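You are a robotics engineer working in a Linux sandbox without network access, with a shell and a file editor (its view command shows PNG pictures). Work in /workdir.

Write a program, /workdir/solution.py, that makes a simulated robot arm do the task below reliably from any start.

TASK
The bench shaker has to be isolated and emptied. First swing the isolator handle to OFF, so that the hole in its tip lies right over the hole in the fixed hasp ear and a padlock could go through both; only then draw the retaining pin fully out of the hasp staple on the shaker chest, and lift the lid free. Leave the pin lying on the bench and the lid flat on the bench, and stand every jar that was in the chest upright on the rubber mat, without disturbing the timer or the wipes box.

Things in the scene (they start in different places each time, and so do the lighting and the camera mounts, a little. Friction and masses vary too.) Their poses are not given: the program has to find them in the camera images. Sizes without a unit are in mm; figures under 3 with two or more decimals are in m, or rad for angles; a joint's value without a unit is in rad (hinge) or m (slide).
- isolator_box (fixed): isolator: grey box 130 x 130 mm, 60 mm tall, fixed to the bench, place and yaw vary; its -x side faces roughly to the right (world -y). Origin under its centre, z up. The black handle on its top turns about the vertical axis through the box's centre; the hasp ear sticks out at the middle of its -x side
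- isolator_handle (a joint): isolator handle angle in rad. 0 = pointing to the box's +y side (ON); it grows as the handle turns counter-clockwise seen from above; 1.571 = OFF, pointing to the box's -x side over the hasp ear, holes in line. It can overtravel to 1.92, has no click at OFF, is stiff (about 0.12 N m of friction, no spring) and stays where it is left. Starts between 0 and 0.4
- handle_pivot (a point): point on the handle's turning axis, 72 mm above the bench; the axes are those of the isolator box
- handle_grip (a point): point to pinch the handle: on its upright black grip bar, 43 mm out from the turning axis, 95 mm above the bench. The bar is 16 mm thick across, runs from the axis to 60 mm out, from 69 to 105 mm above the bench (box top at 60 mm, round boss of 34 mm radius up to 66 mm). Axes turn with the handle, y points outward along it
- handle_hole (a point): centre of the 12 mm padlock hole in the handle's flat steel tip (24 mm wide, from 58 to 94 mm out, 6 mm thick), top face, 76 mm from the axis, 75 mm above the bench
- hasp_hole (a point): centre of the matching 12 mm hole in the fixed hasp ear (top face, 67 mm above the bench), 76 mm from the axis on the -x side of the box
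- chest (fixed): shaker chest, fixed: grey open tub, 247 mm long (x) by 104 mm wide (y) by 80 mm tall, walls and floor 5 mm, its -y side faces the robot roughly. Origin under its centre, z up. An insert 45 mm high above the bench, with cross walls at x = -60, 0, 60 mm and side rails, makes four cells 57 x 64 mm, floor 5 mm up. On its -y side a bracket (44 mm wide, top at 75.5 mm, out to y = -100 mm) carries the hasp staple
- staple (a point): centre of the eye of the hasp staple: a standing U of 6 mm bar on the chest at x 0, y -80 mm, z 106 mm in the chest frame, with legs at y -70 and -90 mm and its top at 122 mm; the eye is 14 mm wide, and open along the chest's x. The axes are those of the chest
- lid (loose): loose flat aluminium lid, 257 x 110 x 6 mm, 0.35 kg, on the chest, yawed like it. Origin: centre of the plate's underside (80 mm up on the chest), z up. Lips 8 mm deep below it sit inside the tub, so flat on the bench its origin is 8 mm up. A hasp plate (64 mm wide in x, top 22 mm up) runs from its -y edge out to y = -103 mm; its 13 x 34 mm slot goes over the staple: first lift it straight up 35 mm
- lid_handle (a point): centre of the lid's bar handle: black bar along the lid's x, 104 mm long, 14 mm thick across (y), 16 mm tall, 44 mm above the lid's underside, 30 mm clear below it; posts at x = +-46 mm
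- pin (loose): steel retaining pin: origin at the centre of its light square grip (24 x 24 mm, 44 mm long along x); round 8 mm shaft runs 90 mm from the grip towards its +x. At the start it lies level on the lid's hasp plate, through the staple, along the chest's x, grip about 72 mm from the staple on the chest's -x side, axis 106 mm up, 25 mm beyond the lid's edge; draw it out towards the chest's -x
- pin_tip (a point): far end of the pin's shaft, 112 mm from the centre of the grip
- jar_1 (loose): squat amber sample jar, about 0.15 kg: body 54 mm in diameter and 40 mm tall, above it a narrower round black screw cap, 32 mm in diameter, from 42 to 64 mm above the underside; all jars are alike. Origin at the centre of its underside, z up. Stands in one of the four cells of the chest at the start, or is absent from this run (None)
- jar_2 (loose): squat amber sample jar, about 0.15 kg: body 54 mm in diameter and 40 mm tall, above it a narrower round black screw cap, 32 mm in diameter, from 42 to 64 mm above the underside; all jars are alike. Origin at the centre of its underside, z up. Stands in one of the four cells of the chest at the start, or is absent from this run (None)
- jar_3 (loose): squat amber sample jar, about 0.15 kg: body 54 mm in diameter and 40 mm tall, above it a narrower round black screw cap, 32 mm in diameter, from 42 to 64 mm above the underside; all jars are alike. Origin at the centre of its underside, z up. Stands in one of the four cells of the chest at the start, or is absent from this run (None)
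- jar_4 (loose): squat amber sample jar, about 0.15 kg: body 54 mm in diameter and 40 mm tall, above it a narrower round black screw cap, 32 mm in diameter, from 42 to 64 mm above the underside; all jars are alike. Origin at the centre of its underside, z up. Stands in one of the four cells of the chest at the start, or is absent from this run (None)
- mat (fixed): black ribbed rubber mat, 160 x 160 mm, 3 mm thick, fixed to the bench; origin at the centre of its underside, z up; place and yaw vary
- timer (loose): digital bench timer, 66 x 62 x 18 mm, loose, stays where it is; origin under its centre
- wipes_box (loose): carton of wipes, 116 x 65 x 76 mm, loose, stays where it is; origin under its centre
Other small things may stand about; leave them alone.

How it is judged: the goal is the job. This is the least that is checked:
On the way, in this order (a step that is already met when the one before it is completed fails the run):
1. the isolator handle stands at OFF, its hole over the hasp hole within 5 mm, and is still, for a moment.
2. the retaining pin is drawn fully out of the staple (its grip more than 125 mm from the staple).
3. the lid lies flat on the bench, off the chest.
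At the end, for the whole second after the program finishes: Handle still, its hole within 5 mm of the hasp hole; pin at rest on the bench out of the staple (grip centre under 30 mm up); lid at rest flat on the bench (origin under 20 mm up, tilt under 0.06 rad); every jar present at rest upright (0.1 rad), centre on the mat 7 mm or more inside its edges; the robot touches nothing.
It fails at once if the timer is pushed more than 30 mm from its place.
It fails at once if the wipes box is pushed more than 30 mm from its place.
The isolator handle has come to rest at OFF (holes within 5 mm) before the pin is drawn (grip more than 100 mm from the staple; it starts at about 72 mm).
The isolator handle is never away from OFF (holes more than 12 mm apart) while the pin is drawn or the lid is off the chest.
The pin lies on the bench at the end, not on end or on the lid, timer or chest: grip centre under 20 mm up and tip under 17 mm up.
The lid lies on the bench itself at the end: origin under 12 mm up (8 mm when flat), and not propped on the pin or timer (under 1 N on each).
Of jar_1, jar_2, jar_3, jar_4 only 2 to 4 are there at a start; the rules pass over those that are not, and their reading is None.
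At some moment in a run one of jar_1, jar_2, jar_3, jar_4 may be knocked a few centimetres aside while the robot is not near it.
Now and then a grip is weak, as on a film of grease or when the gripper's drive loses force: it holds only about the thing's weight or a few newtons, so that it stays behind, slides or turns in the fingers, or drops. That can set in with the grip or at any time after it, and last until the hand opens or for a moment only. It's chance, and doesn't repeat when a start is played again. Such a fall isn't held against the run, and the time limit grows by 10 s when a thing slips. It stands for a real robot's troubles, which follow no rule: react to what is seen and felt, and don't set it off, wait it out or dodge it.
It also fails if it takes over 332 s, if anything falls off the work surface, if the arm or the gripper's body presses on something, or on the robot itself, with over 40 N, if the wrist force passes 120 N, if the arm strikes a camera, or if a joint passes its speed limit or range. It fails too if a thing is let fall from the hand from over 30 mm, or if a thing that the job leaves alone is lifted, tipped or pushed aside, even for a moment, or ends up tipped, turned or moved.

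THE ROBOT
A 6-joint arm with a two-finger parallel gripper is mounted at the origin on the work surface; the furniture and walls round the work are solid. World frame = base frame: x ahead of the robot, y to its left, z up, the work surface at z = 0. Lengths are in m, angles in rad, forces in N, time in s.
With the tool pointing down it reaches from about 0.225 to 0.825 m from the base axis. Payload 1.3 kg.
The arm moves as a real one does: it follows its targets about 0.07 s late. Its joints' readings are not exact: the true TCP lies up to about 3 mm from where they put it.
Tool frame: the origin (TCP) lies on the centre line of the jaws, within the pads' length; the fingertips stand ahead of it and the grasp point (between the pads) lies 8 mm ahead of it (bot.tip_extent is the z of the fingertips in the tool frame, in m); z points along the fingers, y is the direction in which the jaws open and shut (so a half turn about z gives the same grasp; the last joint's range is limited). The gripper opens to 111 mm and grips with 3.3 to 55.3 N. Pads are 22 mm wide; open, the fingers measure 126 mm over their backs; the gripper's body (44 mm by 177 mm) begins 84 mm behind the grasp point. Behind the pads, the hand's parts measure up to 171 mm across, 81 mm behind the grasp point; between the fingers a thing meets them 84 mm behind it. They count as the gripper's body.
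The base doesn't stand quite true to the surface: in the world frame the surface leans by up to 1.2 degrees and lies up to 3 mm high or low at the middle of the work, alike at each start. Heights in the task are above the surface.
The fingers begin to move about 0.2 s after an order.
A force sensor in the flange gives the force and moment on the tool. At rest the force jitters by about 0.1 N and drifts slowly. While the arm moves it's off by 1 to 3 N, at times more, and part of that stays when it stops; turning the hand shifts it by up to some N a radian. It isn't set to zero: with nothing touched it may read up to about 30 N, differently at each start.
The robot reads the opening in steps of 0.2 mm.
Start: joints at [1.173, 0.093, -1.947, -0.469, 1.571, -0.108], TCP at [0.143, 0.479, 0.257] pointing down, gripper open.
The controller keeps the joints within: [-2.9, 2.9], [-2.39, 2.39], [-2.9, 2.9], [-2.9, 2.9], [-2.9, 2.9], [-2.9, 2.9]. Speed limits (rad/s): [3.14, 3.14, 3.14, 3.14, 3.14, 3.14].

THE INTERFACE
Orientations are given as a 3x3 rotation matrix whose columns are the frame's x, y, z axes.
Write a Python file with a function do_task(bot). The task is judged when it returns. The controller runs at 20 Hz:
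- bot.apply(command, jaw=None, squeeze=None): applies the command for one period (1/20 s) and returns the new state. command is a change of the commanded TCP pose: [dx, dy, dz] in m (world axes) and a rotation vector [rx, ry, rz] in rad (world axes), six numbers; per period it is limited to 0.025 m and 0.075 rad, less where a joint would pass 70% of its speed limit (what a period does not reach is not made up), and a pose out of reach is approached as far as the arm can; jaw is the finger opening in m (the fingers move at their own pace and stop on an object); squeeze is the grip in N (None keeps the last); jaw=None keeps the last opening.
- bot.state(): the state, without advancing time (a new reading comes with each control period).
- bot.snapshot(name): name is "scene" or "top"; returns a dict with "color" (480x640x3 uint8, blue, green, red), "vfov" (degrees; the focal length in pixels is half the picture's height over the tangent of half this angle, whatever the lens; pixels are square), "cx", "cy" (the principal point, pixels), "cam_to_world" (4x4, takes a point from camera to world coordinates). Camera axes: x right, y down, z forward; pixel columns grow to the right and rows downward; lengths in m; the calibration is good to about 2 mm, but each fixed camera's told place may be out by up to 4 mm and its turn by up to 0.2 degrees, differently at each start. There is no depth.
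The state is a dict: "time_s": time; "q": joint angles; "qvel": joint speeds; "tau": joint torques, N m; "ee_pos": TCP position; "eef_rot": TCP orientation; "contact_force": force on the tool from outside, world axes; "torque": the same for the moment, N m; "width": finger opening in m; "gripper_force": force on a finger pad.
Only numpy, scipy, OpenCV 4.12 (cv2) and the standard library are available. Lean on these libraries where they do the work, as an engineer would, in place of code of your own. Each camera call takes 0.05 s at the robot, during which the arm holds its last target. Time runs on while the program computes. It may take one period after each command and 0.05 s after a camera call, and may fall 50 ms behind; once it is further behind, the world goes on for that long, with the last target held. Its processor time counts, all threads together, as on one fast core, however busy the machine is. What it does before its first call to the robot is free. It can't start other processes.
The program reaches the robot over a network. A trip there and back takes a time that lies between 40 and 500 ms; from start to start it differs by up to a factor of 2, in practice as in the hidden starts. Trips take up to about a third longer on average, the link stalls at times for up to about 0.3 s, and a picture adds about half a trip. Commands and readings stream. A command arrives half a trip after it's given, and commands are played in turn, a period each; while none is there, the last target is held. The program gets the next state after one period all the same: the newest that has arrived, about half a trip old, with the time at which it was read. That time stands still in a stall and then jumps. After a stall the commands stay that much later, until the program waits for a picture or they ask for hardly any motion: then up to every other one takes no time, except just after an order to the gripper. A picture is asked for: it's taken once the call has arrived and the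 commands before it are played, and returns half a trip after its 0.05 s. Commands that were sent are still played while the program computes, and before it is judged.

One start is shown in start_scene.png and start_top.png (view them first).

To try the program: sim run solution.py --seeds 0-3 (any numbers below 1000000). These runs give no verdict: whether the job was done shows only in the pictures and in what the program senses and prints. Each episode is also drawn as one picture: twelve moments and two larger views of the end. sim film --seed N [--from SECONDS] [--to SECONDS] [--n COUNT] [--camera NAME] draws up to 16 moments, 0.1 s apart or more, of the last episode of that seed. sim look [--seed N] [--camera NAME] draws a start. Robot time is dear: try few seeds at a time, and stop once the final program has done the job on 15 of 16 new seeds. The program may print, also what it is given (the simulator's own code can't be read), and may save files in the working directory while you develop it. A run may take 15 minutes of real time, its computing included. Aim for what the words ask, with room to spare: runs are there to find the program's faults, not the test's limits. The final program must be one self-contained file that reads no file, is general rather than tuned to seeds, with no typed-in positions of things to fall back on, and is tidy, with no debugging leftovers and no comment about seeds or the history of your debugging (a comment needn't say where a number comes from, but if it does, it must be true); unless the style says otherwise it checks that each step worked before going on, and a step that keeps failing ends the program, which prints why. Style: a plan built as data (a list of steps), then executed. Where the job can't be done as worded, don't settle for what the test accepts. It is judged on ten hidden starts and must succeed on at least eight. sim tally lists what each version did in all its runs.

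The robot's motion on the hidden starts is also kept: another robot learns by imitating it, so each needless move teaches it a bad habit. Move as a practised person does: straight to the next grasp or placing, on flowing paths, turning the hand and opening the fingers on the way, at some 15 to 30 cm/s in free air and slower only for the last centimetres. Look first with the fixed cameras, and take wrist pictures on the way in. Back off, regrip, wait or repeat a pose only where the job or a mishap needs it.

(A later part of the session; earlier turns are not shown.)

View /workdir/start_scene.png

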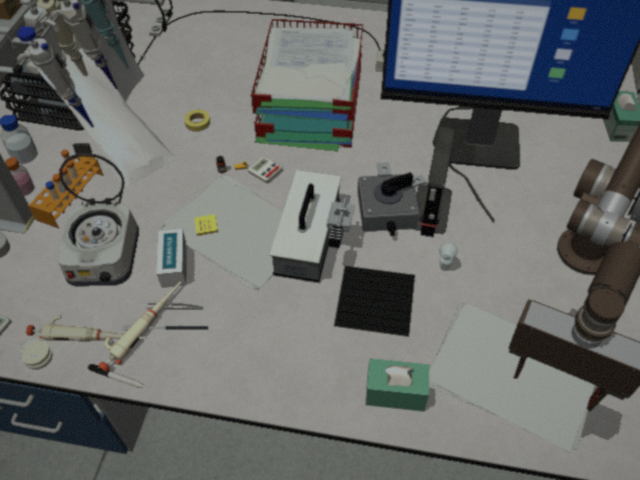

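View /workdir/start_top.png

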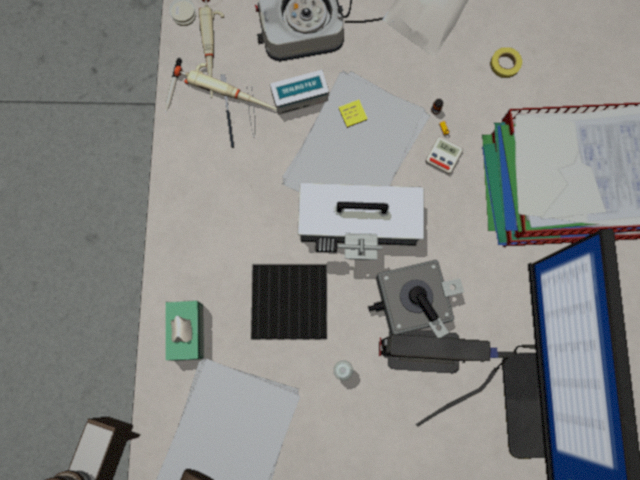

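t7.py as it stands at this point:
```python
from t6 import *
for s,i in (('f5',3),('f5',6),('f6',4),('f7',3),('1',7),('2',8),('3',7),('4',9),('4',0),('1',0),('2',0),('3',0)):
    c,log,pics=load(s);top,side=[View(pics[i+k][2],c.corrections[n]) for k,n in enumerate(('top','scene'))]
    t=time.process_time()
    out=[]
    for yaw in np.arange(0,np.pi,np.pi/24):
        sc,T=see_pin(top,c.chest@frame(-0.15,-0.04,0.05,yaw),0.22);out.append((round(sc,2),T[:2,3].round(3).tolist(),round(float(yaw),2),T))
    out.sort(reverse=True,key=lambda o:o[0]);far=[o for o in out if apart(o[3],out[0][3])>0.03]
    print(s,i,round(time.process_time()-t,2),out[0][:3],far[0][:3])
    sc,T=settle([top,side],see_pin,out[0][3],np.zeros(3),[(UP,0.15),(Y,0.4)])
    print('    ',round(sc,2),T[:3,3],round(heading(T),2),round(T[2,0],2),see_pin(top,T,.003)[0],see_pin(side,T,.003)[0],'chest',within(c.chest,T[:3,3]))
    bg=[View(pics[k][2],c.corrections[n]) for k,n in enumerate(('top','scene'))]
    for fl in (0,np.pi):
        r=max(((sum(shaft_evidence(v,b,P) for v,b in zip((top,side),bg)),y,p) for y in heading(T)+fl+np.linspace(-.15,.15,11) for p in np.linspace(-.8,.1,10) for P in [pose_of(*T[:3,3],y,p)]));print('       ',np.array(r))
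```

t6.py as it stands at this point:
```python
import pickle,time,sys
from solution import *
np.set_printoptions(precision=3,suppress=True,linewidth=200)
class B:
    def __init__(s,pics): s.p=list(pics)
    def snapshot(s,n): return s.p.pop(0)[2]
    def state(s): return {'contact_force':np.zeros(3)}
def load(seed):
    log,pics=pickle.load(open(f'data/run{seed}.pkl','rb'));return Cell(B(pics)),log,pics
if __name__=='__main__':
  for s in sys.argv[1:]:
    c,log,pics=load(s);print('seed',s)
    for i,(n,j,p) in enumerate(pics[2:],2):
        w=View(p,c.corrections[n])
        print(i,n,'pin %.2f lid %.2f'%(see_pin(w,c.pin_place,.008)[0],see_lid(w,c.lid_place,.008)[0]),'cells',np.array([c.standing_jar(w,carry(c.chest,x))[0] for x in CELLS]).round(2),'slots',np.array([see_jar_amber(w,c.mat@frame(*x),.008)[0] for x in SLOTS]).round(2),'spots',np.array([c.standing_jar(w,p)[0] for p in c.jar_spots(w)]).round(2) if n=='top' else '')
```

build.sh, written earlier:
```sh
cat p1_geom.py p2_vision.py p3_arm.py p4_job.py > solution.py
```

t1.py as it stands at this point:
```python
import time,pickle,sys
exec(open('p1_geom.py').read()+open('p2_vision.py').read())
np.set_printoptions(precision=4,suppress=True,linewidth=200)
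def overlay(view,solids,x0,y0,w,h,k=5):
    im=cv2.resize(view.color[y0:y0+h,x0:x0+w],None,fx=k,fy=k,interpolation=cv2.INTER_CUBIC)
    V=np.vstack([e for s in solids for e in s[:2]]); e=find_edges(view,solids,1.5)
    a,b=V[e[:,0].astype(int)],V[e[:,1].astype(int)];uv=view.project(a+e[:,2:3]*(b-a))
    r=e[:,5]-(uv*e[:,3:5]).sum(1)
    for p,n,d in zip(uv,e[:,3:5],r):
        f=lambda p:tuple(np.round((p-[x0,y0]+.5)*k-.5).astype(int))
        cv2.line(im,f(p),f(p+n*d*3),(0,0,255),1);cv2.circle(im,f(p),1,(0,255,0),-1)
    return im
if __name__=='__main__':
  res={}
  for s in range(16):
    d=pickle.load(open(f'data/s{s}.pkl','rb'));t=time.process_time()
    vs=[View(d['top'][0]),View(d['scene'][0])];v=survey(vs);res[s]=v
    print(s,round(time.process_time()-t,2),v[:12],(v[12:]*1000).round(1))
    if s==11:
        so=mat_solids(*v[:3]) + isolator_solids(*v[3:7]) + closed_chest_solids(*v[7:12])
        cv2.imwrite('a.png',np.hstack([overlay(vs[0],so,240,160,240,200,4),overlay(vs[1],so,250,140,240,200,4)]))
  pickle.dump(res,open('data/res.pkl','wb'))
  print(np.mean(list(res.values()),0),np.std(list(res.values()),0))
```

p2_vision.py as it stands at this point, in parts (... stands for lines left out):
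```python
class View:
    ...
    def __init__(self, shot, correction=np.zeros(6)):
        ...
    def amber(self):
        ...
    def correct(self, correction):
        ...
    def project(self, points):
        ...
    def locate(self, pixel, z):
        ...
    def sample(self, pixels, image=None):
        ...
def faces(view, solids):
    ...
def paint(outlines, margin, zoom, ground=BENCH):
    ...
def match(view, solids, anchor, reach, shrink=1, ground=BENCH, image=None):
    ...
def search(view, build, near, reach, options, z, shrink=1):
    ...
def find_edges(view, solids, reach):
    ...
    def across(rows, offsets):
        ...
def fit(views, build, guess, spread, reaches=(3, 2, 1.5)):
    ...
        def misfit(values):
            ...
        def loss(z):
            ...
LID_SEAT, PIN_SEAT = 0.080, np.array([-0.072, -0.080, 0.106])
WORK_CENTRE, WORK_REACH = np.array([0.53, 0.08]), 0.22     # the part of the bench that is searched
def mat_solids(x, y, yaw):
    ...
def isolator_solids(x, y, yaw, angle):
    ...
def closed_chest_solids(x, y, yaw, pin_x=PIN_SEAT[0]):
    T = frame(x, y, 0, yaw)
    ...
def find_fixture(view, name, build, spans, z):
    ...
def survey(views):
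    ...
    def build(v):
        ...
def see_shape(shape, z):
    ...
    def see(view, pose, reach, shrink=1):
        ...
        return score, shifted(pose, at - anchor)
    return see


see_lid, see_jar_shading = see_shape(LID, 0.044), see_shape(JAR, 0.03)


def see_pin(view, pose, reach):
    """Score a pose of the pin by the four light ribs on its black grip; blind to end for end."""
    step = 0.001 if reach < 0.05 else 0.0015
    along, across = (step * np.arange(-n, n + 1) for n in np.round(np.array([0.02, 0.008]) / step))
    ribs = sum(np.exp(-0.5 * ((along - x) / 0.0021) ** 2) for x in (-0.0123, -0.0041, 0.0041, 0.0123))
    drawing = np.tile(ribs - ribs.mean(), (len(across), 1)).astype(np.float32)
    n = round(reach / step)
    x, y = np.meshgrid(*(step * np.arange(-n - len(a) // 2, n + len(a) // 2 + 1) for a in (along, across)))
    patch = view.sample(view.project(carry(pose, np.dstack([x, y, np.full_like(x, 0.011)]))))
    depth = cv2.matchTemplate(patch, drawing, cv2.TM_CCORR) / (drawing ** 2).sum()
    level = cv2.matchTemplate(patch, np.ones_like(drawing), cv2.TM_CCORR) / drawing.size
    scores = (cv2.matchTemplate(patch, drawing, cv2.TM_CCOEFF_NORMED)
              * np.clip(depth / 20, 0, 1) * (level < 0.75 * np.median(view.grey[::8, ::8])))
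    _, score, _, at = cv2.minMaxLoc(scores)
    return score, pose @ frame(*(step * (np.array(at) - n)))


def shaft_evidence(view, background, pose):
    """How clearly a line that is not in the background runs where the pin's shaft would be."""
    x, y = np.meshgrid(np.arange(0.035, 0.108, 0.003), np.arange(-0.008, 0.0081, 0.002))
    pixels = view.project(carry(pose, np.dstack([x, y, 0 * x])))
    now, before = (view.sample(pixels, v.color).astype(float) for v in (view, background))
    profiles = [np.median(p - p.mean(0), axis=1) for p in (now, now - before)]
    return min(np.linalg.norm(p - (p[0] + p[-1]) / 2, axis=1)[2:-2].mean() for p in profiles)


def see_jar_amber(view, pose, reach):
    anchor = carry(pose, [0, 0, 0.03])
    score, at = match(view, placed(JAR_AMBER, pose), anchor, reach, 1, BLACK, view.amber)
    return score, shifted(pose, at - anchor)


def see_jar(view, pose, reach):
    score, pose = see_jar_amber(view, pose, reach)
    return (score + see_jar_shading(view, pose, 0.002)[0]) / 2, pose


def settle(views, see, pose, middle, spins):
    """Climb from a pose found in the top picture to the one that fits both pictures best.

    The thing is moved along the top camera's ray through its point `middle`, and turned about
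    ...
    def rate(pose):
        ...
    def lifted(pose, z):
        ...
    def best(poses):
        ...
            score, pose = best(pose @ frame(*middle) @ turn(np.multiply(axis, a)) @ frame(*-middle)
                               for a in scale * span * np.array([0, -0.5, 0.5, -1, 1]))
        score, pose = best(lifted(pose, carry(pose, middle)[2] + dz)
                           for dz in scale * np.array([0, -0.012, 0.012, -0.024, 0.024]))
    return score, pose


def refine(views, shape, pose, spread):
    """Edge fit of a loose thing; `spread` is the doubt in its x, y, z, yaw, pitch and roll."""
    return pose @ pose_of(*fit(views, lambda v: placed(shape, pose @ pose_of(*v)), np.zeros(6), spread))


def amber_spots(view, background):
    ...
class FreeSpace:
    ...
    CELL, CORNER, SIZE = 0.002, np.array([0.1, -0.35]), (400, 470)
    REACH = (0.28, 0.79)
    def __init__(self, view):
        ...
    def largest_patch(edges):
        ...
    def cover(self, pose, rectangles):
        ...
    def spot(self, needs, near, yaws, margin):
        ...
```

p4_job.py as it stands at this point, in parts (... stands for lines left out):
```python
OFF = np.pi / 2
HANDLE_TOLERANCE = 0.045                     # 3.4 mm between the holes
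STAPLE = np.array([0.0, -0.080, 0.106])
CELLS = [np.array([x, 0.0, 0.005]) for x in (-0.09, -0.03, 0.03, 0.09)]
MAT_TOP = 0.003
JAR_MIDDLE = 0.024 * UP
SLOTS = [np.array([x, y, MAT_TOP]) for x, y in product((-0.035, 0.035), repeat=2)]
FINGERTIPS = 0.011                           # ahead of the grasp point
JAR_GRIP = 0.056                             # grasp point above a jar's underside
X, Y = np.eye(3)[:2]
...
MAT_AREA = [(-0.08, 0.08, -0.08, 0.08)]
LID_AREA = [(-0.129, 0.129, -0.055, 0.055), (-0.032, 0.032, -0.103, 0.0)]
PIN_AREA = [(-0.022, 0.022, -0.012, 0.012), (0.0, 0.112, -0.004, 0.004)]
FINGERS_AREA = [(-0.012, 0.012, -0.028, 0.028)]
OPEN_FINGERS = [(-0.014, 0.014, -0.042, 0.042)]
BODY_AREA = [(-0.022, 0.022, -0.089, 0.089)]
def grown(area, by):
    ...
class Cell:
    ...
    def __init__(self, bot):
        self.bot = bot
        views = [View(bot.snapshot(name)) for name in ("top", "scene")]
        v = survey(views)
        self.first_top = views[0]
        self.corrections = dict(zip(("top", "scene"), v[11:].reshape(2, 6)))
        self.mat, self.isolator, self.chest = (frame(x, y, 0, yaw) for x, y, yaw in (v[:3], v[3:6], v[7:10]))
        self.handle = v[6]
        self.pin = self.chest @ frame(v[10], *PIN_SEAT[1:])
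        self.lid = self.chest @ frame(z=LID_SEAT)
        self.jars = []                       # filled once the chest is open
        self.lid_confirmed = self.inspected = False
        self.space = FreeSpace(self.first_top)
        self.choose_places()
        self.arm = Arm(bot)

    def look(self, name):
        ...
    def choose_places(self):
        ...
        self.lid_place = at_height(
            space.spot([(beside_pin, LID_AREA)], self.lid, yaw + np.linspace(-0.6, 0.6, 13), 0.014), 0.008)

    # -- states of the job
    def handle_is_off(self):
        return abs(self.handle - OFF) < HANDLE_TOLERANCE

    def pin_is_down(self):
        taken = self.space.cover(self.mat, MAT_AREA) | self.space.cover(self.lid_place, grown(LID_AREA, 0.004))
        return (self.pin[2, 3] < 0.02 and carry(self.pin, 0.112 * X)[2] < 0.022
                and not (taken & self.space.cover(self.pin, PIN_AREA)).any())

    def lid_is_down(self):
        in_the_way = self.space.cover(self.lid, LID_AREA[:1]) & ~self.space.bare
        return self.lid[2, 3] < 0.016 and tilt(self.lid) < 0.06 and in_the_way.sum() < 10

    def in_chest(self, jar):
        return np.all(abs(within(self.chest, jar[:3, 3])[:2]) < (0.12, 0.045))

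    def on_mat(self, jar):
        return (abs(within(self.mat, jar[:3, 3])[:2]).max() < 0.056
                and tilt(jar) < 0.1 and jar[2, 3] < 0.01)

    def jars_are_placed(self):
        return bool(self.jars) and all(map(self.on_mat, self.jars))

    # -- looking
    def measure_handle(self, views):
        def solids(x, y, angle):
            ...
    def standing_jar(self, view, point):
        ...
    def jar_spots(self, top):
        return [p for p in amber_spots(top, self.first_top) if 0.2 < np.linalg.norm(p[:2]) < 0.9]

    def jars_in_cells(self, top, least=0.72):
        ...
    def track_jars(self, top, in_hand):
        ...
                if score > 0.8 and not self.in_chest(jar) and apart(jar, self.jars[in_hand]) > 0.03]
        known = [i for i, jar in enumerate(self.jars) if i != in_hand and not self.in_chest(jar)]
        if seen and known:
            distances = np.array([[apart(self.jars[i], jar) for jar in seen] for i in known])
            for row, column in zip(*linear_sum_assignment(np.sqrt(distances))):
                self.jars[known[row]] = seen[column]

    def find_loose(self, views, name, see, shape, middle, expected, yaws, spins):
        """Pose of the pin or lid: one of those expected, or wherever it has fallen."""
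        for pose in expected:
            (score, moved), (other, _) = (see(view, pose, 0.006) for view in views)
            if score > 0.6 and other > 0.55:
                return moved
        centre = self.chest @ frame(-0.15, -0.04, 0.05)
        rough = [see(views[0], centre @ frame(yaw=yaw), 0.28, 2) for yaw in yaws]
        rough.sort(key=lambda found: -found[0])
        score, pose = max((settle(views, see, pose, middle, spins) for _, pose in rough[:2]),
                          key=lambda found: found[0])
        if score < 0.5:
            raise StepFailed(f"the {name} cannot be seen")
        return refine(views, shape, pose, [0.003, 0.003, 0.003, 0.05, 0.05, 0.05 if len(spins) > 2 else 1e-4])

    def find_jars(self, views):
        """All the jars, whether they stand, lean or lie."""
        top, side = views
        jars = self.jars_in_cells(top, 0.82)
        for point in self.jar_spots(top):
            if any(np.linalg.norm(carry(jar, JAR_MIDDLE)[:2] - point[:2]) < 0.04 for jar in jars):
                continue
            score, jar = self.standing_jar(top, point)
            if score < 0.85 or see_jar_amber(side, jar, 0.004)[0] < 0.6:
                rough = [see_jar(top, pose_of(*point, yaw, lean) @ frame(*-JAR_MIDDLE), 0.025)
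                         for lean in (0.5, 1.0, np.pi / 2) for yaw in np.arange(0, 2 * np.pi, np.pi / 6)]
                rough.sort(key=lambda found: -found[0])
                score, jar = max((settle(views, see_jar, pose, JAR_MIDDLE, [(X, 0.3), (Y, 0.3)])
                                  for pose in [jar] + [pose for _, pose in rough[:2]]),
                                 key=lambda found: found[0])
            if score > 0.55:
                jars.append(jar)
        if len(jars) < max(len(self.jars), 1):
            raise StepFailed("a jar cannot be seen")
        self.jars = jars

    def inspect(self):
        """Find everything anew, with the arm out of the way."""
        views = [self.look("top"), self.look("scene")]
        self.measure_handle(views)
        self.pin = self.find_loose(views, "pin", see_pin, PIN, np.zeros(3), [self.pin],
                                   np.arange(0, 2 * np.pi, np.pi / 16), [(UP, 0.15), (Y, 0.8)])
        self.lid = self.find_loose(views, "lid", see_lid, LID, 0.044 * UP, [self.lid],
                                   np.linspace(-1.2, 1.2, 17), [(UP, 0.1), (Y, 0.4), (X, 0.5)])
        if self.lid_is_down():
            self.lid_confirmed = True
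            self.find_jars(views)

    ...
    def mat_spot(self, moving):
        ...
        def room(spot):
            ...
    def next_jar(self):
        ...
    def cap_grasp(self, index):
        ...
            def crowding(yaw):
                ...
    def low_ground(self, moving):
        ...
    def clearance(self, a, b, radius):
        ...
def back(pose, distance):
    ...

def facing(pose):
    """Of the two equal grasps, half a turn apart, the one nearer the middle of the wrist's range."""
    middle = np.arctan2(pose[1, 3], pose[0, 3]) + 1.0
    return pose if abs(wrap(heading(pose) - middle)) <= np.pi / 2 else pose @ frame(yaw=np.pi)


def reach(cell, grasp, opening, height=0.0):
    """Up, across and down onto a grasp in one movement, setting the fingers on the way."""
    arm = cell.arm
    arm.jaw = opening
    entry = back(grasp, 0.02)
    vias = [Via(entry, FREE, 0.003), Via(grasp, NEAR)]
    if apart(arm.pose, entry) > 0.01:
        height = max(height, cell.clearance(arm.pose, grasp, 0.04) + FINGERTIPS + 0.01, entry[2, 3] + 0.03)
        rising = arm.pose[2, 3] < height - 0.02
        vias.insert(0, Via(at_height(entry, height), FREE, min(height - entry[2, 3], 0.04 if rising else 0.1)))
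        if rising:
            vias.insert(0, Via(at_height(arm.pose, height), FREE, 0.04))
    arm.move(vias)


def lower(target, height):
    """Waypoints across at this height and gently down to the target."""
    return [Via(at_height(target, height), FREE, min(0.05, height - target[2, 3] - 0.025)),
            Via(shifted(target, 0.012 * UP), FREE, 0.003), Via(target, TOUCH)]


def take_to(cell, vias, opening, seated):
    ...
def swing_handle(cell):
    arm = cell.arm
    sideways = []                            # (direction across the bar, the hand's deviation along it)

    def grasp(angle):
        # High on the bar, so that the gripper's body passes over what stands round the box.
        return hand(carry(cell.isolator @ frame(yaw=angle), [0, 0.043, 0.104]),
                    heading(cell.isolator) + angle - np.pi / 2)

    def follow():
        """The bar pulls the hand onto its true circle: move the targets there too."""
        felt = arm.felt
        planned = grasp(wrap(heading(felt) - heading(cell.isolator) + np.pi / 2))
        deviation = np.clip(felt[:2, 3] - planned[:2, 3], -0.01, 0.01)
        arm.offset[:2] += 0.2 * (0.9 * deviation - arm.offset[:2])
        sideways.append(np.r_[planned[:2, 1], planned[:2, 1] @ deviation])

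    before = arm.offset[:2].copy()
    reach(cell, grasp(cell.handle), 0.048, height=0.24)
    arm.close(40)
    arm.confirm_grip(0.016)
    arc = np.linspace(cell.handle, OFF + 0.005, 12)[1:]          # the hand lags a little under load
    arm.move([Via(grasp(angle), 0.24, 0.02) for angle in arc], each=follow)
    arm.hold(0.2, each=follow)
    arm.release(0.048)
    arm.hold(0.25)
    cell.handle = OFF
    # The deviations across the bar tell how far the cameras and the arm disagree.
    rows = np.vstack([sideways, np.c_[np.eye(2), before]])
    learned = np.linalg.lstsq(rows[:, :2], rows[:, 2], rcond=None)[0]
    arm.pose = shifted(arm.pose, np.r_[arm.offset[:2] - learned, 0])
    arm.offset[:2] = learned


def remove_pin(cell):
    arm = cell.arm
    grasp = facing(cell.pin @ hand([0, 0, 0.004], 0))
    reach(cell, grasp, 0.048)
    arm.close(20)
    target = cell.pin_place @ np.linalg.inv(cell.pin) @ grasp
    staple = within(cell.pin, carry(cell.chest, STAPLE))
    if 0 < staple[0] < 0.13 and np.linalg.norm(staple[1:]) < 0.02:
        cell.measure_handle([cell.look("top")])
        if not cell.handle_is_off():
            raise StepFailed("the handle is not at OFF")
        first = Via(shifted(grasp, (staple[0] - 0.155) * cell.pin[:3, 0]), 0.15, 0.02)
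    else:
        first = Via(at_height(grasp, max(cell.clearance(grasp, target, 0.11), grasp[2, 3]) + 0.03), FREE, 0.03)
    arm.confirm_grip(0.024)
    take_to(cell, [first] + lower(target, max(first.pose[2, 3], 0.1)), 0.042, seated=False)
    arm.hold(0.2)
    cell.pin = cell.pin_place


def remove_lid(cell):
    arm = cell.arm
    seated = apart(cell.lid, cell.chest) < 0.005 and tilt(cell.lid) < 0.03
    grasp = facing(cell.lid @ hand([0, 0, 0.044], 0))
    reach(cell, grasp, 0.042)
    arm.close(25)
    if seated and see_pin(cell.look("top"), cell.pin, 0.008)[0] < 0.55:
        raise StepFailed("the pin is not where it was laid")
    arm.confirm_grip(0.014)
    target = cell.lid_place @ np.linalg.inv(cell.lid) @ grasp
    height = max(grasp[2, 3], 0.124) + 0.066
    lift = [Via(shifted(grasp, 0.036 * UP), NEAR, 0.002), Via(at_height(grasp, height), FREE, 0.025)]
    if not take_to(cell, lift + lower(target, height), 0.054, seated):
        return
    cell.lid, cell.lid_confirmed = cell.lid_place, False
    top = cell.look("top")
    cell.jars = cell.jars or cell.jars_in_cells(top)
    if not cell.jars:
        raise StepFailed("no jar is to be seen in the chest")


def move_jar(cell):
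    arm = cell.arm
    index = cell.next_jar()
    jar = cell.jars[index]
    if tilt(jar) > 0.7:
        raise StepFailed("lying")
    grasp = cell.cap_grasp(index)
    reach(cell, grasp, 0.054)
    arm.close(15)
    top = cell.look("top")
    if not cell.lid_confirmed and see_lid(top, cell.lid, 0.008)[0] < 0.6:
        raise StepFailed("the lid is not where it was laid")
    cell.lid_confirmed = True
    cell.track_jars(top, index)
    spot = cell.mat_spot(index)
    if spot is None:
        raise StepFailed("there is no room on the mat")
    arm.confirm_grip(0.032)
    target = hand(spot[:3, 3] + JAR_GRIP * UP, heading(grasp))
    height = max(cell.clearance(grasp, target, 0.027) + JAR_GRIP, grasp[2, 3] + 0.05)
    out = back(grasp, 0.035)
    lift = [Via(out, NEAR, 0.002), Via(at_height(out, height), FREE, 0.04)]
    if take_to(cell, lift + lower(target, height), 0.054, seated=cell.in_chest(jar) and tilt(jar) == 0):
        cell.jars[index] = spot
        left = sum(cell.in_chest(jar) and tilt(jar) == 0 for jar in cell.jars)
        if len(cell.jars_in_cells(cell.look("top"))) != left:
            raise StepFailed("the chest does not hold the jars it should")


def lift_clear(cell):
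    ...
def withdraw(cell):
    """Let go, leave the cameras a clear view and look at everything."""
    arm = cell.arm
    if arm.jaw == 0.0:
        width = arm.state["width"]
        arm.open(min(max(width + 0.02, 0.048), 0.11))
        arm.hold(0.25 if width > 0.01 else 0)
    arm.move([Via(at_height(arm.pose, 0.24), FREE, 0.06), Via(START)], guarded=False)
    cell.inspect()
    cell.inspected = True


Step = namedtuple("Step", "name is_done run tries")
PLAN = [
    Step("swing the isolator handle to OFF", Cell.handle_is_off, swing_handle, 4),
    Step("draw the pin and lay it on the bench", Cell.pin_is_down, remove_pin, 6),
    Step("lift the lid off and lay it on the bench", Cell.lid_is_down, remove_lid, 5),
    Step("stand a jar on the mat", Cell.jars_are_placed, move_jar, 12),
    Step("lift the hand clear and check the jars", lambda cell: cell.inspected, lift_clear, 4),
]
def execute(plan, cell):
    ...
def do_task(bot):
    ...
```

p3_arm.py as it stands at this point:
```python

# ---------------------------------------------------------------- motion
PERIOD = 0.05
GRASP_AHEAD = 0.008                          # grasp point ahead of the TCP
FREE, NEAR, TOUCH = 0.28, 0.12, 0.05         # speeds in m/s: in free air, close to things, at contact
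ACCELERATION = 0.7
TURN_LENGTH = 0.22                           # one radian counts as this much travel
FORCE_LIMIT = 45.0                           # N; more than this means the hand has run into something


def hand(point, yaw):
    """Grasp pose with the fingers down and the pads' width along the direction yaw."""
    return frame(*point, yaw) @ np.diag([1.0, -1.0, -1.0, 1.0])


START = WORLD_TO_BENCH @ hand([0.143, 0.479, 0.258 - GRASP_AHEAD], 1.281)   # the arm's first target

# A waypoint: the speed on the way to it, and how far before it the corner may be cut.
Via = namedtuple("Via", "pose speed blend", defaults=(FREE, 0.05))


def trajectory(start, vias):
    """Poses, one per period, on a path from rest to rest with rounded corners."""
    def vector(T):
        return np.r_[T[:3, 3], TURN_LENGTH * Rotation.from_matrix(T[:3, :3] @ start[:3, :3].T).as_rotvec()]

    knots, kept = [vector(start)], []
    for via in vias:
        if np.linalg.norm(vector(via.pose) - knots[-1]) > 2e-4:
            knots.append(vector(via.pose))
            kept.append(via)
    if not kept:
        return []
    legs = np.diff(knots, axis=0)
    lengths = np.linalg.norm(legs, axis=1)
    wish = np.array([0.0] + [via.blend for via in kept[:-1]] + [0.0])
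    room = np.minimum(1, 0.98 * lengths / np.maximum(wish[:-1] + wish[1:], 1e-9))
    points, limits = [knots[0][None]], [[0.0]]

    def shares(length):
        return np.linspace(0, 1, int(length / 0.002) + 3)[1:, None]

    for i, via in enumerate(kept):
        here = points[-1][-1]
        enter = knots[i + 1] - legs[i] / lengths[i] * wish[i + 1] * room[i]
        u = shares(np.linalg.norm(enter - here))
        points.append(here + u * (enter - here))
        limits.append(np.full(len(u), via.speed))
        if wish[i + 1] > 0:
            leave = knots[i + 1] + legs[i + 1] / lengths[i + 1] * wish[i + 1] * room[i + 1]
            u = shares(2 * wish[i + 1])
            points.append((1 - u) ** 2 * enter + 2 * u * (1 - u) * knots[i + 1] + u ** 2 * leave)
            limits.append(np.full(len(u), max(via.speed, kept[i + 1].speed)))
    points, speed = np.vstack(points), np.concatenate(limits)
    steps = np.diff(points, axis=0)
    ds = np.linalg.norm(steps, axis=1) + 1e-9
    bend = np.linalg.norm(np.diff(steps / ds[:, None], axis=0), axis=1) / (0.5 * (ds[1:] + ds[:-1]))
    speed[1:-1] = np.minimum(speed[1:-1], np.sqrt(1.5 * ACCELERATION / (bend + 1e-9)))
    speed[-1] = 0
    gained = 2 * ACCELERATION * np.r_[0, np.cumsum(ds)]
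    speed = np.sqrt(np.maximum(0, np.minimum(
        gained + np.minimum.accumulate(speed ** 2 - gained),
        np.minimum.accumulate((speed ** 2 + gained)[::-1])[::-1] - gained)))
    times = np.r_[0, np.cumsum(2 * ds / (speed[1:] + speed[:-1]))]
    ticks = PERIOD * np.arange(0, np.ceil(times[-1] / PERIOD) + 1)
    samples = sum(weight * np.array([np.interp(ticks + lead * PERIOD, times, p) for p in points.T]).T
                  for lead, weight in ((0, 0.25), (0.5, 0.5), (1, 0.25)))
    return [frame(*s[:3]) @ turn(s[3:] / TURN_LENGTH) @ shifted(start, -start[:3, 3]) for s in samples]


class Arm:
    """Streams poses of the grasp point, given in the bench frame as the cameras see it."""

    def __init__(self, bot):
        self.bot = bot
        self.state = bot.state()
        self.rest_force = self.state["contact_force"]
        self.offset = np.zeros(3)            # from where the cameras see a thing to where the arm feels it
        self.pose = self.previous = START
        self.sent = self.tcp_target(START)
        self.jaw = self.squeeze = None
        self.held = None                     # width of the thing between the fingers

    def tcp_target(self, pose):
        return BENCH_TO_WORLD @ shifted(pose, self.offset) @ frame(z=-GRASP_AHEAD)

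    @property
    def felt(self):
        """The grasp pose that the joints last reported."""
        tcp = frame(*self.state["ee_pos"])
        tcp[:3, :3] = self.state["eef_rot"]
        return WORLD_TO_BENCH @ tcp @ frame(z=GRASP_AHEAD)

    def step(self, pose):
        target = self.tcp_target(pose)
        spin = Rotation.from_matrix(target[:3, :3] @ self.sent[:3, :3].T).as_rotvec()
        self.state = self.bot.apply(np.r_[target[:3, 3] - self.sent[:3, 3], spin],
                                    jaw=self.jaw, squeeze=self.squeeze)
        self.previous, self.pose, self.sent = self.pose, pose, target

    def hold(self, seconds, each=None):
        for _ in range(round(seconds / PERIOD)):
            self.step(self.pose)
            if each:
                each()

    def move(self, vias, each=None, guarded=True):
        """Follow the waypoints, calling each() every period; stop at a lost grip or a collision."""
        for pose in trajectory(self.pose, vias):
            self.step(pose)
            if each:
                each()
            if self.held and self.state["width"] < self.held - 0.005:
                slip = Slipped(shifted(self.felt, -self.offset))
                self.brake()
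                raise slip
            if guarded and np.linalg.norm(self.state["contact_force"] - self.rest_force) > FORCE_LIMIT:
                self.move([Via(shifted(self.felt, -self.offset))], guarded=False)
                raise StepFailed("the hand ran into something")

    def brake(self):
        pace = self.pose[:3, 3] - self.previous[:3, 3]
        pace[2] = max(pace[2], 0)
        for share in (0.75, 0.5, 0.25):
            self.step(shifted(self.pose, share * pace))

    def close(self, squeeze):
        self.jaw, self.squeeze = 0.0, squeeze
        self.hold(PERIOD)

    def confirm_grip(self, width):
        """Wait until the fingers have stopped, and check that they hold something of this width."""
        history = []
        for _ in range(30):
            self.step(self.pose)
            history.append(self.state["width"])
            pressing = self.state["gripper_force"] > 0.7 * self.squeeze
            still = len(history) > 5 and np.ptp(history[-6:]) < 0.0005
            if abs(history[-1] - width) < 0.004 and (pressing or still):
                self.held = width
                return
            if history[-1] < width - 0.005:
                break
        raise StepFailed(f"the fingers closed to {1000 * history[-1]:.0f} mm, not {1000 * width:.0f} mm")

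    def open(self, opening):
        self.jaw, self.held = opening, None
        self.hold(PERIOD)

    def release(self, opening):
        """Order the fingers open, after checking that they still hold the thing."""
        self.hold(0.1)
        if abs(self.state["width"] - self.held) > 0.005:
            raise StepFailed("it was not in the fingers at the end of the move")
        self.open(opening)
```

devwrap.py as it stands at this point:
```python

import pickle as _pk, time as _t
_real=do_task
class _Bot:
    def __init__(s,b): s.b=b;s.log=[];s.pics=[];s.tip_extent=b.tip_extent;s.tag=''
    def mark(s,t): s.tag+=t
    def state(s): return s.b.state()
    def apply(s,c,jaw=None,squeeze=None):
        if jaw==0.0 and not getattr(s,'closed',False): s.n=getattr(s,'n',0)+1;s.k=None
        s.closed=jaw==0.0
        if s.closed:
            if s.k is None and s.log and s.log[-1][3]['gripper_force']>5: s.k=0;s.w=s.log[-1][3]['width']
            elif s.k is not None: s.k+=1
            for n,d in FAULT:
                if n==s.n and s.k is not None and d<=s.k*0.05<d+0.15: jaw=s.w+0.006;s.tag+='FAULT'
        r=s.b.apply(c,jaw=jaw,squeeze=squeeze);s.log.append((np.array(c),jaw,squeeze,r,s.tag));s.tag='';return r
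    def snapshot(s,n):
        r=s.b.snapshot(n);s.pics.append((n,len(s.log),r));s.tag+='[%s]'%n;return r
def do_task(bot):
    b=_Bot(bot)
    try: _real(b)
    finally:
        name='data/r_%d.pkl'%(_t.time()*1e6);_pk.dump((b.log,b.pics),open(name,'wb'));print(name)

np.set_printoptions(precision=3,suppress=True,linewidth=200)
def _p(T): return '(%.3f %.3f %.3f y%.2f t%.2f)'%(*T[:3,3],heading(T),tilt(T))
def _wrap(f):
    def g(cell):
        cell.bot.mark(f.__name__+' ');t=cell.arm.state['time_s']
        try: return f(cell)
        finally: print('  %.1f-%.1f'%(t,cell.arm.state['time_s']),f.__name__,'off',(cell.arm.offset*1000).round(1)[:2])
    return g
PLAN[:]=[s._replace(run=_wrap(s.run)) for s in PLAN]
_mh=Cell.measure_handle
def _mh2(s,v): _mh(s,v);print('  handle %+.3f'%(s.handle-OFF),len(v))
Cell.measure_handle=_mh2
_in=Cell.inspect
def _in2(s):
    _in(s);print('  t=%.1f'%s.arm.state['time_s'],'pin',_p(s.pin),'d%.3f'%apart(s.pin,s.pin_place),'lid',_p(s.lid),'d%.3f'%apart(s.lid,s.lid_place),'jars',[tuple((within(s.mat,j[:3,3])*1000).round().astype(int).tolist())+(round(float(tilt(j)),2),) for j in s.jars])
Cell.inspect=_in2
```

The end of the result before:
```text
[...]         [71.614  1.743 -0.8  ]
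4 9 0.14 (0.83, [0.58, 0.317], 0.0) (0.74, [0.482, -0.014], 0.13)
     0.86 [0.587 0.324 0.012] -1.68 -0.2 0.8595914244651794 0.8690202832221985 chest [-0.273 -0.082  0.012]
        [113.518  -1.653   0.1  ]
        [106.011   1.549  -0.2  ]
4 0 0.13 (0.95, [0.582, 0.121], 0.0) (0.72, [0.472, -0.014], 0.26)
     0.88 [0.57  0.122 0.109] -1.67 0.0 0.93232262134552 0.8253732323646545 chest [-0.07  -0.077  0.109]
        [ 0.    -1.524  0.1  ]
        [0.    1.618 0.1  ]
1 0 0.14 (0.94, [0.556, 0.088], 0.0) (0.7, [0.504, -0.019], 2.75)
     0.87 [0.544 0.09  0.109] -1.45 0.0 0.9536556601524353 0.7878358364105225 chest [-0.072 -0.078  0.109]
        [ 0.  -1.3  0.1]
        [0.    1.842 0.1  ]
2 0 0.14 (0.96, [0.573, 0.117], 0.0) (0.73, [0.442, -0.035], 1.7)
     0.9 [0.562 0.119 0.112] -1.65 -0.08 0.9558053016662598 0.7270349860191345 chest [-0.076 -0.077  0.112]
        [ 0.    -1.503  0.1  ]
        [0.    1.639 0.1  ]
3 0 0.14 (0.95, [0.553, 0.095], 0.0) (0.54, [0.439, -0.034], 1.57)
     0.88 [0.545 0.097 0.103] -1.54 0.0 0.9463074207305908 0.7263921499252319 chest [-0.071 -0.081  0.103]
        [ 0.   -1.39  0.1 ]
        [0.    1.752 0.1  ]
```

```bash
cd /workdir; python3 - <<'E'
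t=open('p2_vision.py').read()
a=t.index("def see_pin");b=t.index("def see_jar_amber")
t=t[:a]+'''def see_pin(view, pose, reach):
    """Score a pose of the pin by the four light ribs on its black grip; blind to end for end."""
    step = 0.001 if reach < 0.05 else 0.0015

    def grid(half_length, half_width):
        return np.meshgrid(*(step * np.arange(-round(h / step), round(h / step) + 1)
                             for h in (half_length, half_width)))

    def fine_detail(image):
        image = image.astype(np.float32)
        return image - cv2.GaussianBlur(image, (0, 1), 0.003 / step, borderType=cv2.BORDER_REPLICATE)

    x, _ = grid(0.018, 0.008)
    drawing = fine_detail(sum(np.exp(-0.5 * ((x - rib) / 0.0021) ** 2) for rib in 0.0041 * np.array([-3, -1, 1, 3])))
    x, y = grid(0.018 + reach, 0.008 + reach)
    patch = view.sample(view.project(carry(pose, np.dstack([x, y, np.full_like(x, 0.011)]))))
    detail = fine_detail(patch)
    depth = cv2.matchTemplate(detail, drawing, cv2.TM_CCORR) / (drawing ** 2).sum()
    level = cv2.matchTemplate(patch, np.ones_like(drawing), cv2.TM_CCORR) / drawing.size
    scores = (cv2.matchTemplate(detail, drawing, cv2.TM_CCOEFF_NORMED).clip(0)
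              * np.clip(depth / 20, 0, 1) * (level < 0.75 * np.median(view.grey[::8, ::8])))
    _, score, _, at = cv2.minMaxLoc(scores)
    return score, pose @ frame(*(step * (np.array(at) - np.array(scores.shape[::-1]) // 2)))


def shaft_evidence(view, background, pose):
    """How clearly a line that is not in the background runs where the pin's shaft would be."""
    x, y = np.meshgrid(np.arange(0.035, 0.108, 0.003), np.arange(-0.008, 0.0081, 0.002))
    pixels = view.project(carry(pose, np.dstack([x, y, 0 * x])))
    now, before = (view.sample(pixels, v.color).astype(float) for v in (view, background))
    profiles = [np.median(p - p.mean(0), axis=1) for p in (now, now - before)]
    ridge = min(np.linalg.norm(p[3:-3, None] - p[[0, -1]], axis=2).min(1).mean() for p in profiles)
    return ridge * np.linalg.norm(pixels[0, -1] - pixels[0, 0]) ** 2


'''+t[b:]
open('p2_vision.py','w').write(t)
E
sh build.sh; OMP_NUM_THREADS=1 python3 t7.py
```

```text
f5 3 0.2 (0.82, [0.561, 0.328], 0.13) (0.52, [0.648, 0.092], 1.44)
     0.89 [0.567 0.335 0.01 ] -1.54 -0.1 0.8721733689308167 0.9199007153511047 chest [-0.274 -0.089  0.01 ]
        [96151.3      -1.569    -0.1  ]
        [11866.999     1.452    -0.8  ]
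f5 6 0.14 (0.59, [0.454, 0.014], 0.0) (0.53, [0.647, 0.085], 1.57)
     0.4 [0.451 0.015 0.077] -1.64 0.18 0.6166232824325562 0.1279410570859909 chest [ 0.052 -0.188  0.077]
        [38058.484    -1.493    -0.6  ]
        [1367.778    1.378   -0.1  ]
f6 4 0.15 (0.52, [0.649, 0.082], 0.0) (0.38, [0.638, 0.281], 1.44)
     0.39 [0.643 0.079 0.079] -1.56 0.41 0.4938625395298004 0.2838610112667084 chest [-0.045  0.004  0.079]
        [43415.363    -1.469    -0.5  ]
        [24857.025     1.493    -0.8  ]
f7 3 0.14 (0.92, [0.558, 0.179], 0.13) (0.52, [0.561, 0.115], 1.57)
     0.9 [0.552 0.176 0.086] -1.66 0.15 0.9052838683128357 0.8677427768707275 chest [-0.108 -0.092  0.086]
        [42957.482    -1.536    -0.6  ]
        [33626.391     1.366     0.1  ]
1 7 0.15 (0.87, [0.562, 0.302], 0.0) (0.59, [0.572, -0.03], 1.44)
     0.89 [0.568 0.308 0.01 ] -1.51 -0.08 0.9108120203018188 0.6624744534492493 chest [-0.287 -0.037  0.01 ]
        [127519.7       -1.545      0.   ]
        [57935.152     1.747     0.   ]
2 8 0.13 (0.78, [0.574, 0.314], 0.0) (0.53, [0.581, 0.027], 1.7)
     0.91 [0.58 0.32 0.01] -1.67 -0.12 0.8812738060951233 0.7056324481964111 chest [-0.278 -0.079  0.01 ]
        [115010.578     -1.701     -0.1  ]
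        [51348.679     1.321    -0.1  ]
3 7 0.14 (0.82, [0.554, 0.324], 0.0) (0.54, [0.575, 0.086], 1.57)
     0.89 [0.56  0.331 0.01 ] -1.55 -0.1 0.8616751432418823 0.7434739470481873 chest [-0.305 -0.061  0.01 ]
        [102130.908     -1.579     -0.1  ]
        [9870.035    1.443   -0.8  ]
4 9 0.14 (0.84, [0.578, 0.317], 0.0) (0.47, [0.601, 0.065], 1.7)
     0.9 [0.585 0.323 0.01 ] -1.68 -0.1 0.8770378828048706 0.9516039490699768 chest [-0.272 -0.083  0.01 ]
        [122027.845     -1.683     -0.2  ]
        [106224.904      1.548     -0.3  ]
4 0 0.14 (0.93, [0.573, 0.121], 0.0) (0.52, [0.573, -0.008], 1.57)
     0.92 [0.573 0.121 0.103] -1.71 0.0 0.9403293132781982 0.7048971652984619 chest [-0.07  -0.075  0.103]
        [ 0.   -1.56  0.1 ]
        [0.    1.581 0.1  ]
1 0 0.14 (0.94, [0.556, 0.088], 0.0) (0.51, [0.572, -0.031], 1.44)
     0.92 [0.543 0.09  0.107] -1.44 0.0 0.9593966603279114 0.8868200778961182 chest [-0.072 -0.08   0.107]
        [ 0.    -1.291  0.1  ]
        [0.    1.851 0.1  ]
2 0 0.14 (0.94, [0.572, 0.117], 0.0) (0.52, [0.564, -0.021], 1.57)
     0.93 [0.563 0.118 0.102] -1.63 0.0 0.9748212099075317 0.9008844494819641 chest [-0.075 -0.076  0.102]
        [ 0.    -1.475  0.1  ]
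        [0.    1.666 0.1  ]
3 0 0.13 (0.95, [0.55, 0.095], 0.0) (0.53, [0.639, 0.022], 1.57)
     0.91 [0.543 0.097 0.103] -1.57 0.0 0.9566778540611267 0.6782498955726624 chest [-0.071 -0.083  0.103]
        [ 0.    -1.418  0.1  ]
        [0.    1.724 0.1  ]
```

```bash
cd /workdir; python3 - <<'E'
t=open('p4_job.py').read()
t=t.replace("self.first_top = views[0]","self.first_views = views").replace("FreeSpace(self.first_top)","FreeSpace(views[0])").replace("amber_spots(top, self.first_top)","amber_spots(top, self.first_views[0])")
a=t.index("    def find_loose");b=t.index("    def find_jars")
t=t[:a]+'''    def find_pin(self, views):
        """Update the pin's pose, wherever it has fallen."""
        (score, pose), (side_score, _) = (see_pin(view, self.pin, 0.004) for view in views)
        if score > 0.75 and side_score > 0.5:
            self.pin = pose
            return
        centre = self.chest @ frame(-0.15, -0.04, 0.05)
        rough = [see_pin(views[0], centre @ frame(yaw=yaw), 0.25) for yaw in np.arange(0, np.pi, np.pi / 24)]
        score, pose = best_settled(views, see_pin, rough, np.zeros(3), [(UP, 0.15), (Y, 0.4)])
        if score < 0.65:
            if self.lid_covers_pin():
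                return
            raise StepFailed("the pin cannot be seen")
        grip = pose[:3, 3]
        x, y, z = within(self.chest, grip) - STAPLE
        if -0.125 < x < -0.04 and abs(y) < 0.025 and z > -0.04:             # still through the staple
            yaw, pitch = np.arctan2(-y, -x), np.clip(np.arctan2(z - 0.003, -x), -0.3, 0)
            self.pin = pose_of(*grip, heading(self.chest) + yaw, pitch)
            return

        def evidence(option):
            same_way = option[:3, 0] @ self.pin[:3, 0] > 0
            return (1.5 if same_way else 1) * sum(map(shaft_evidence, views, self.first_views, [option] * 2))
        lying = grip[2] < 0.02
        yaws = heading(pose) + np.add.outer([0, np.pi], np.linspace(-0.09, 0.09, 7)).ravel()
        pitches = [0.0] if lying else np.arcsin(pose[2, 0]) * np.array([-1, 0, 1])
        self.pin = max((pose_of(*grip[:2], 0.012 if lying else grip[2], yaw, pitch)
                        for yaw, pitch in product(yaws, pitches)), key=evidence)

    def find_lid(self, views):
        """Update the lid's pose, wherever it has fallen."""
        (score, pose), (side_score, _) = (see_lid(view, self.lid, 0.004) for view in views)
        if score > 0.7 and side_score > 0.7:
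            self.lid = refine(views, LID, pose, [0.003, 0.003, 0.002, 0.05, 0.03, 0.03])
        else:
            centre = self.chest @ frame(-0.15, 0, 0.04)
            rough = [see_lid(views[0], centre @ frame(yaw=yaw), 0.25, 2) for yaw in np.linspace(-1.2, 1.2, 17)]
            score, pose = best_settled(views, see_lid, rough, 0.044 * UP, [(UP, 0.1), (Y, 0.4), (X, 0.5)])
            if score < 0.55:
                raise StepFailed("the lid cannot be seen")
            self.lid = refine(views, LID, pose, [0.004, 0.004, 0.004, 0.05, 0.1, 0.1])
        if self.lid[2, 3] < 0.016 and tilt(self.lid) < 0.07:
            self.lid = frame(*self.lid[:2, 3], 0.008, heading(self.lid))

'''+t[b:]
a=t.index("        self.pin = self.find_loose");b=t.index("        if self.lid_is_down():")
t=t[:a]+"        self.find_lid(views)\n        self.find_pin(views)\n"+t[b:]
t=t.replace('''                rough.sort(key=lambda found: -found[0])
                score, jar = max((settle(views, see_jar, pose, JAR_MIDDLE, [(X, 0.3), (Y, 0.3)])
                                  for pose in [jar] + [pose for _, pose in rough[:2]]),
                                 key=lambda found: found[0])
''','''                score, jar = best_settled(views, see_jar, rough, JAR_MIDDLE, [(X, 0.3), (Y, 0.3)])
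''').replace("for lean in (0.5, 1.0, np.pi / 2) for","for lean in (0.15, 0.6, 1.1, np.pi / 2) for")
a=t.index("    def pin_is_down");b=t.index("    def in_chest")
t=t[:a]+'''    def pin_is_down(self):
        taken = self.space.cover(self.mat, MAT_AREA)
        if not self.lid_is_down():
            taken |= self.space.cover(self.lid_place, grown(LID_AREA, 0.004))
        level = self.pin[2, 3] < 0.02 and carry(self.pin, 0.112 * X)[2] < 0.02
        return self.lid_covers_pin() or level and not (taken & self.space.cover(self.pin, PIN_AREA)).any()

    def lid_covers_pin(self):
        return (self.pin[2, 3] < 0.03 and apart(self.lid, self.chest) > 0.05
                and (self.space.cover(self.lid, LID_AREA) & self.space.cover(self.pin, PIN_AREA)).any())

    def lid_is_down(self):
        off_bench = self.space.cover(self.lid, grown(LID_AREA[:1], -0.006)) & ~self.space.bare
        return self.lid[2, 3] < 0.012 and tilt(self.lid) < 0.03 and not off_bench.any() and not self.lid_covers_pin()

'''+t[b:]
t=t.replace('''def reach(cell, grasp, opening, height=0.0):
    """Up, across and down onto a grasp in one movement, setting the fingers on the way."""''','''def transfer(thing, place, grip):
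    """Hand poses to take a thing at the point `grip` and to put it at its place."""
    target = facing(place @ hand(grip, 0))
    return thing @ np.linalg.inv(place) @ target, target


def reach(cell, grasp, opening, height=0.0, wary=False):
    """Up, across and down onto a grasp in one movement, setting the fingers on the way.

    The last stretch to a thing that has fallen is `wary`: slow enough to stop at a touch.
    """''').replace('''    entry = back(grasp, 0.02)
    vias = [Via(entry, FREE, 0.003), Via(grasp, NEAR)]''','''    entry = back(grasp, 0.035 if wary else 0.02)
    vias = [Via(entry, FREE, 0.003), Via(grasp, 0.04 if wary else NEAR)]''')
a=t.index("def remove_pin");b=t.index("    arm.close(25)")
t=t[:a]+'''def remove_pin(cell):
    arm, pin = cell.arm, cell.pin
    place = cell.pin_place
    if pin[:3, 0] @ place[:3, 0] < 0:
        place = place @ frame(0.09, yaw=np.pi)
    staple = within(pin, carry(cell.chest, STAPLE))
    in_staple = 0 < staple[0] < 0.13 and np.linalg.norm(staple[1:]) < 0.02
    fallen = not in_staple or tilt(pin) > 0.05
    # The fingertips stay above the bench, or above the lid's edge while the pin is beside it.
    grasp, target = transfer(pin, place, max(0.004, 0.101 - pin[2, 3] if in_staple else 0) * UP)
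    reach(cell, grasp, 0.04 if fallen else 0.048, wary=fallen)
    arm.close(20)
    if in_staple:
        cell.measure_handle([cell.look("top")])
        if not cell.handle_is_off():
            raise StepFailed("the handle is not at OFF")
        first = Via(shifted(grasp, (staple[0] - 0.155) * pin[:3, 0]), 0.15, 0.02)
    else:
        first = Via(at_height(grasp, max(cell.clearance(grasp, target, 0.03), grasp[2, 3] + 0.03)), FREE, 0.03)
    arm.confirm_grip(0.024)
    take_to(cell, [first] + lower(target, first.pose[2, 3]), 0.042, seated=False)
    arm.hold(0.2)
    cell.pin = place


def remove_lid(cell):
    arm = cell.arm
    seated = apart(cell.lid, cell.chest) < 0.005 and tilt(cell.lid) < 0.03
    grasp, target = transfer(cell.lid, cell.lid_place, 0.044 * UP)
    reach(cell, grasp, 0.042, wary=not seated)
'''+t[b:]
t=t.replace("    target = cell.lid_place @ np.linalg.inv(cell.lid) @ grasp\n","")
t=t.replace("    height = max(grasp[2, 3], 0.124) + 0.066\n","    height = grasp[2, 3] + 0.066 if cell.lid[2, 3] < 0.02 else max(grasp[2, 3] + 0.066, 0.19)\n")
t=t.replace('see_pin(cell.look("top"), cell.pin, 0.008)[0] < 0.55','see_pin(cell.look("top"), cell.pin, 0.008)[0] < 0.6')
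t=t.replace("    reach(cell, grasp, 0.054)\n","    reach(cell, grasp, 0.054, wary=tilt(jar) > 0)\n")
t=t.replace("target = hand(spot[:3, 3] + JAR_GRIP * UP, heading(grasp))","target = facing(hand(spot[:3, 3] + JAR_GRIP * UP, heading(cell.chest)))")
t=t.replace("for angle in arc], each=follow)","for angle in arc], each=follow, limit=45)").replace("Via(START)], guarded=False)","Via(START)], limit=np.inf)")
t=t.replace("min(0.05, height - target[2, 3] - 0.025)","np.clip(height - target[2, 3] - 0.025, 0.005, 0.05)")
open('p4_job.py','w').write(t)

t=open('p2_vision.py').read()
t=t.replace('''def refine(''','''def best_settled(views, see, rough, middle, spins):
    """Settle the two best of the rough (score, pose) finds and keep the better."""
    leaders = sorted(rough, key=lambda found: -found[0])[:2]
    return max((settle(views, see, pose, middle, spins) for _, pose in leaders), key=lambda found: found[0])


def refine(''')
open('p2_vision.py','w').write(t)

t=open('p3_arm.py').read()
t=t.replace("FORCE_LIMIT = 45.0 ","FORCE_LIMIT = 25.0 ").replace("N; more than this means the hand has run into something","N; a larger rise in force means that the hand has run into something")
t=t.replace('''        self.rest_force = self.state["contact_force"]\n''','')
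t=t.replace("each=None, guarded=True)","each=None, limit=FORCE_LIMIT)").replace('''collision."""
''','''collision."""
        free_force = self.state["contact_force"]
''').replace('''if guarded and np.linalg.norm(self.state["contact_force"] - self.rest_force) > FORCE_LIMIT:
                self.move([Via(shifted(self.felt, -self.offset))], guarded=False)''','''if np.linalg.norm(self.state["contact_force"] - free_force) > limit:
                self.step(self.previous)
                self.move([Via(shifted(self.felt, -self.offset))], limit=np.inf)''')
open('p3_arm.py','w').write(t)
E
sh build.sh
cat > t8.py <<'E'
from t6 import *
def _p(T): return '(%.3f %.3f %.3f y%.2f t%.2f)'%(*T[:3,3],heading(T),tilt(T))
for s,i in (('f5',3),('f6',4),('f7',3),('1',7),('2',8),('3',7),('4',9)):
    c,log,pics=load(s);vs=[View(pics[i+k][2],c.corrections[n]) for k,n in enumerate(('top','scene'))]
    if s=='f6': c.pin=c.pin_place
    t=time.process_time();c.find_lid(vs);t1=time.process_time();c.find_pin(vs)
    print(s,round(t1-t,2),round(time.process_time()-t1,2),'lid',_p(c.lid),_p(c.lid_place),c.lid_is_down(),'pin',_p(c.pin),_p(c.pin_place),c.pin_is_down())
    print('    ',_p(refine(vs,LID,c.lid,[0.004, 0.004, 0.004, 0.05, 0.1, 0.1])))
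E
OMP_NUM_THREADS=1 python3 t8.py
```

```text
f5 0.02 0.47 lid (0.642 0.057 0.079 y-1.62 t0.01) (0.700 0.362 0.008 y-2.02 t0.00) False pin (0.568 0.335 0.012 y-1.56 t0.00) (0.576 0.338 0.012 y-1.62 t0.00) True
     (0.642 0.057 0.078 y-1.62 t0.01)
f6 2.63 0.44 lid (0.648 0.316 0.008 y-1.66 t0.00) (0.660 0.378 0.008 y-1.60 t0.00) False pin (0.572 0.310 0.012 y-1.60 t0.00) (0.572 0.310 0.012 y-1.60 t0.00) True
     (0.647 0.316 0.005 y-1.66 t0.02)
f7 0.02 0.36 lid (0.636 0.063 0.080 y-1.64 t0.01) (0.700 0.366 0.008 y-2.04 t0.00) False pin (0.552 0.177 0.086 y-1.53 t0.21) (0.576 0.338 0.012 y-1.64 t0.00) False
     (0.637 0.063 0.079 y-1.64 t0.00)
1 2.37 0.39 lid (0.660 0.382 0.005 y-1.58 t0.07) (0.656 0.378 0.008 y-1.59 t0.00) False pin (0.568 0.308 0.012 y-1.57 t0.00) (0.564 0.306 0.012 y-1.49 t0.00) True
     (0.659 0.381 0.009 y-1.58 t0.06)
2 2.69 0.38 lid (0.697 0.363 0.008 y-1.97 t0.00) (0.704 0.354 0.008 y-2.07 t0.00) True pin (0.581 0.320 0.012 y-1.69 t0.00) (0.580 0.318 0.012 y-1.67 t0.00) True
     (0.696 0.364 0.006 y-1.97 t0.02)
3 2.81 0.41 lid (0.691 0.350 0.008 y-2.06 t0.00) (0.696 0.350 0.008 y-2.05 t0.00) True pin (0.560 0.331 0.012 y-1.58 t0.00) (0.560 0.330 0.012 y-1.55 t0.00) True
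     (0.690 0.349 0.009 y-2.06 t0.03)
4 2.7 0.42 lid (0.695 0.380 0.008 y-1.68 t0.00) (0.692 0.378 0.008 y-1.67 t0.00) True pin (0.585 0.323 0.012 y-1.65 t0.00) (0.588 0.322 0.012 y-1.67 t0.00) True
     (0.694 0.381 0.007 y-1.67 t0.04)
```

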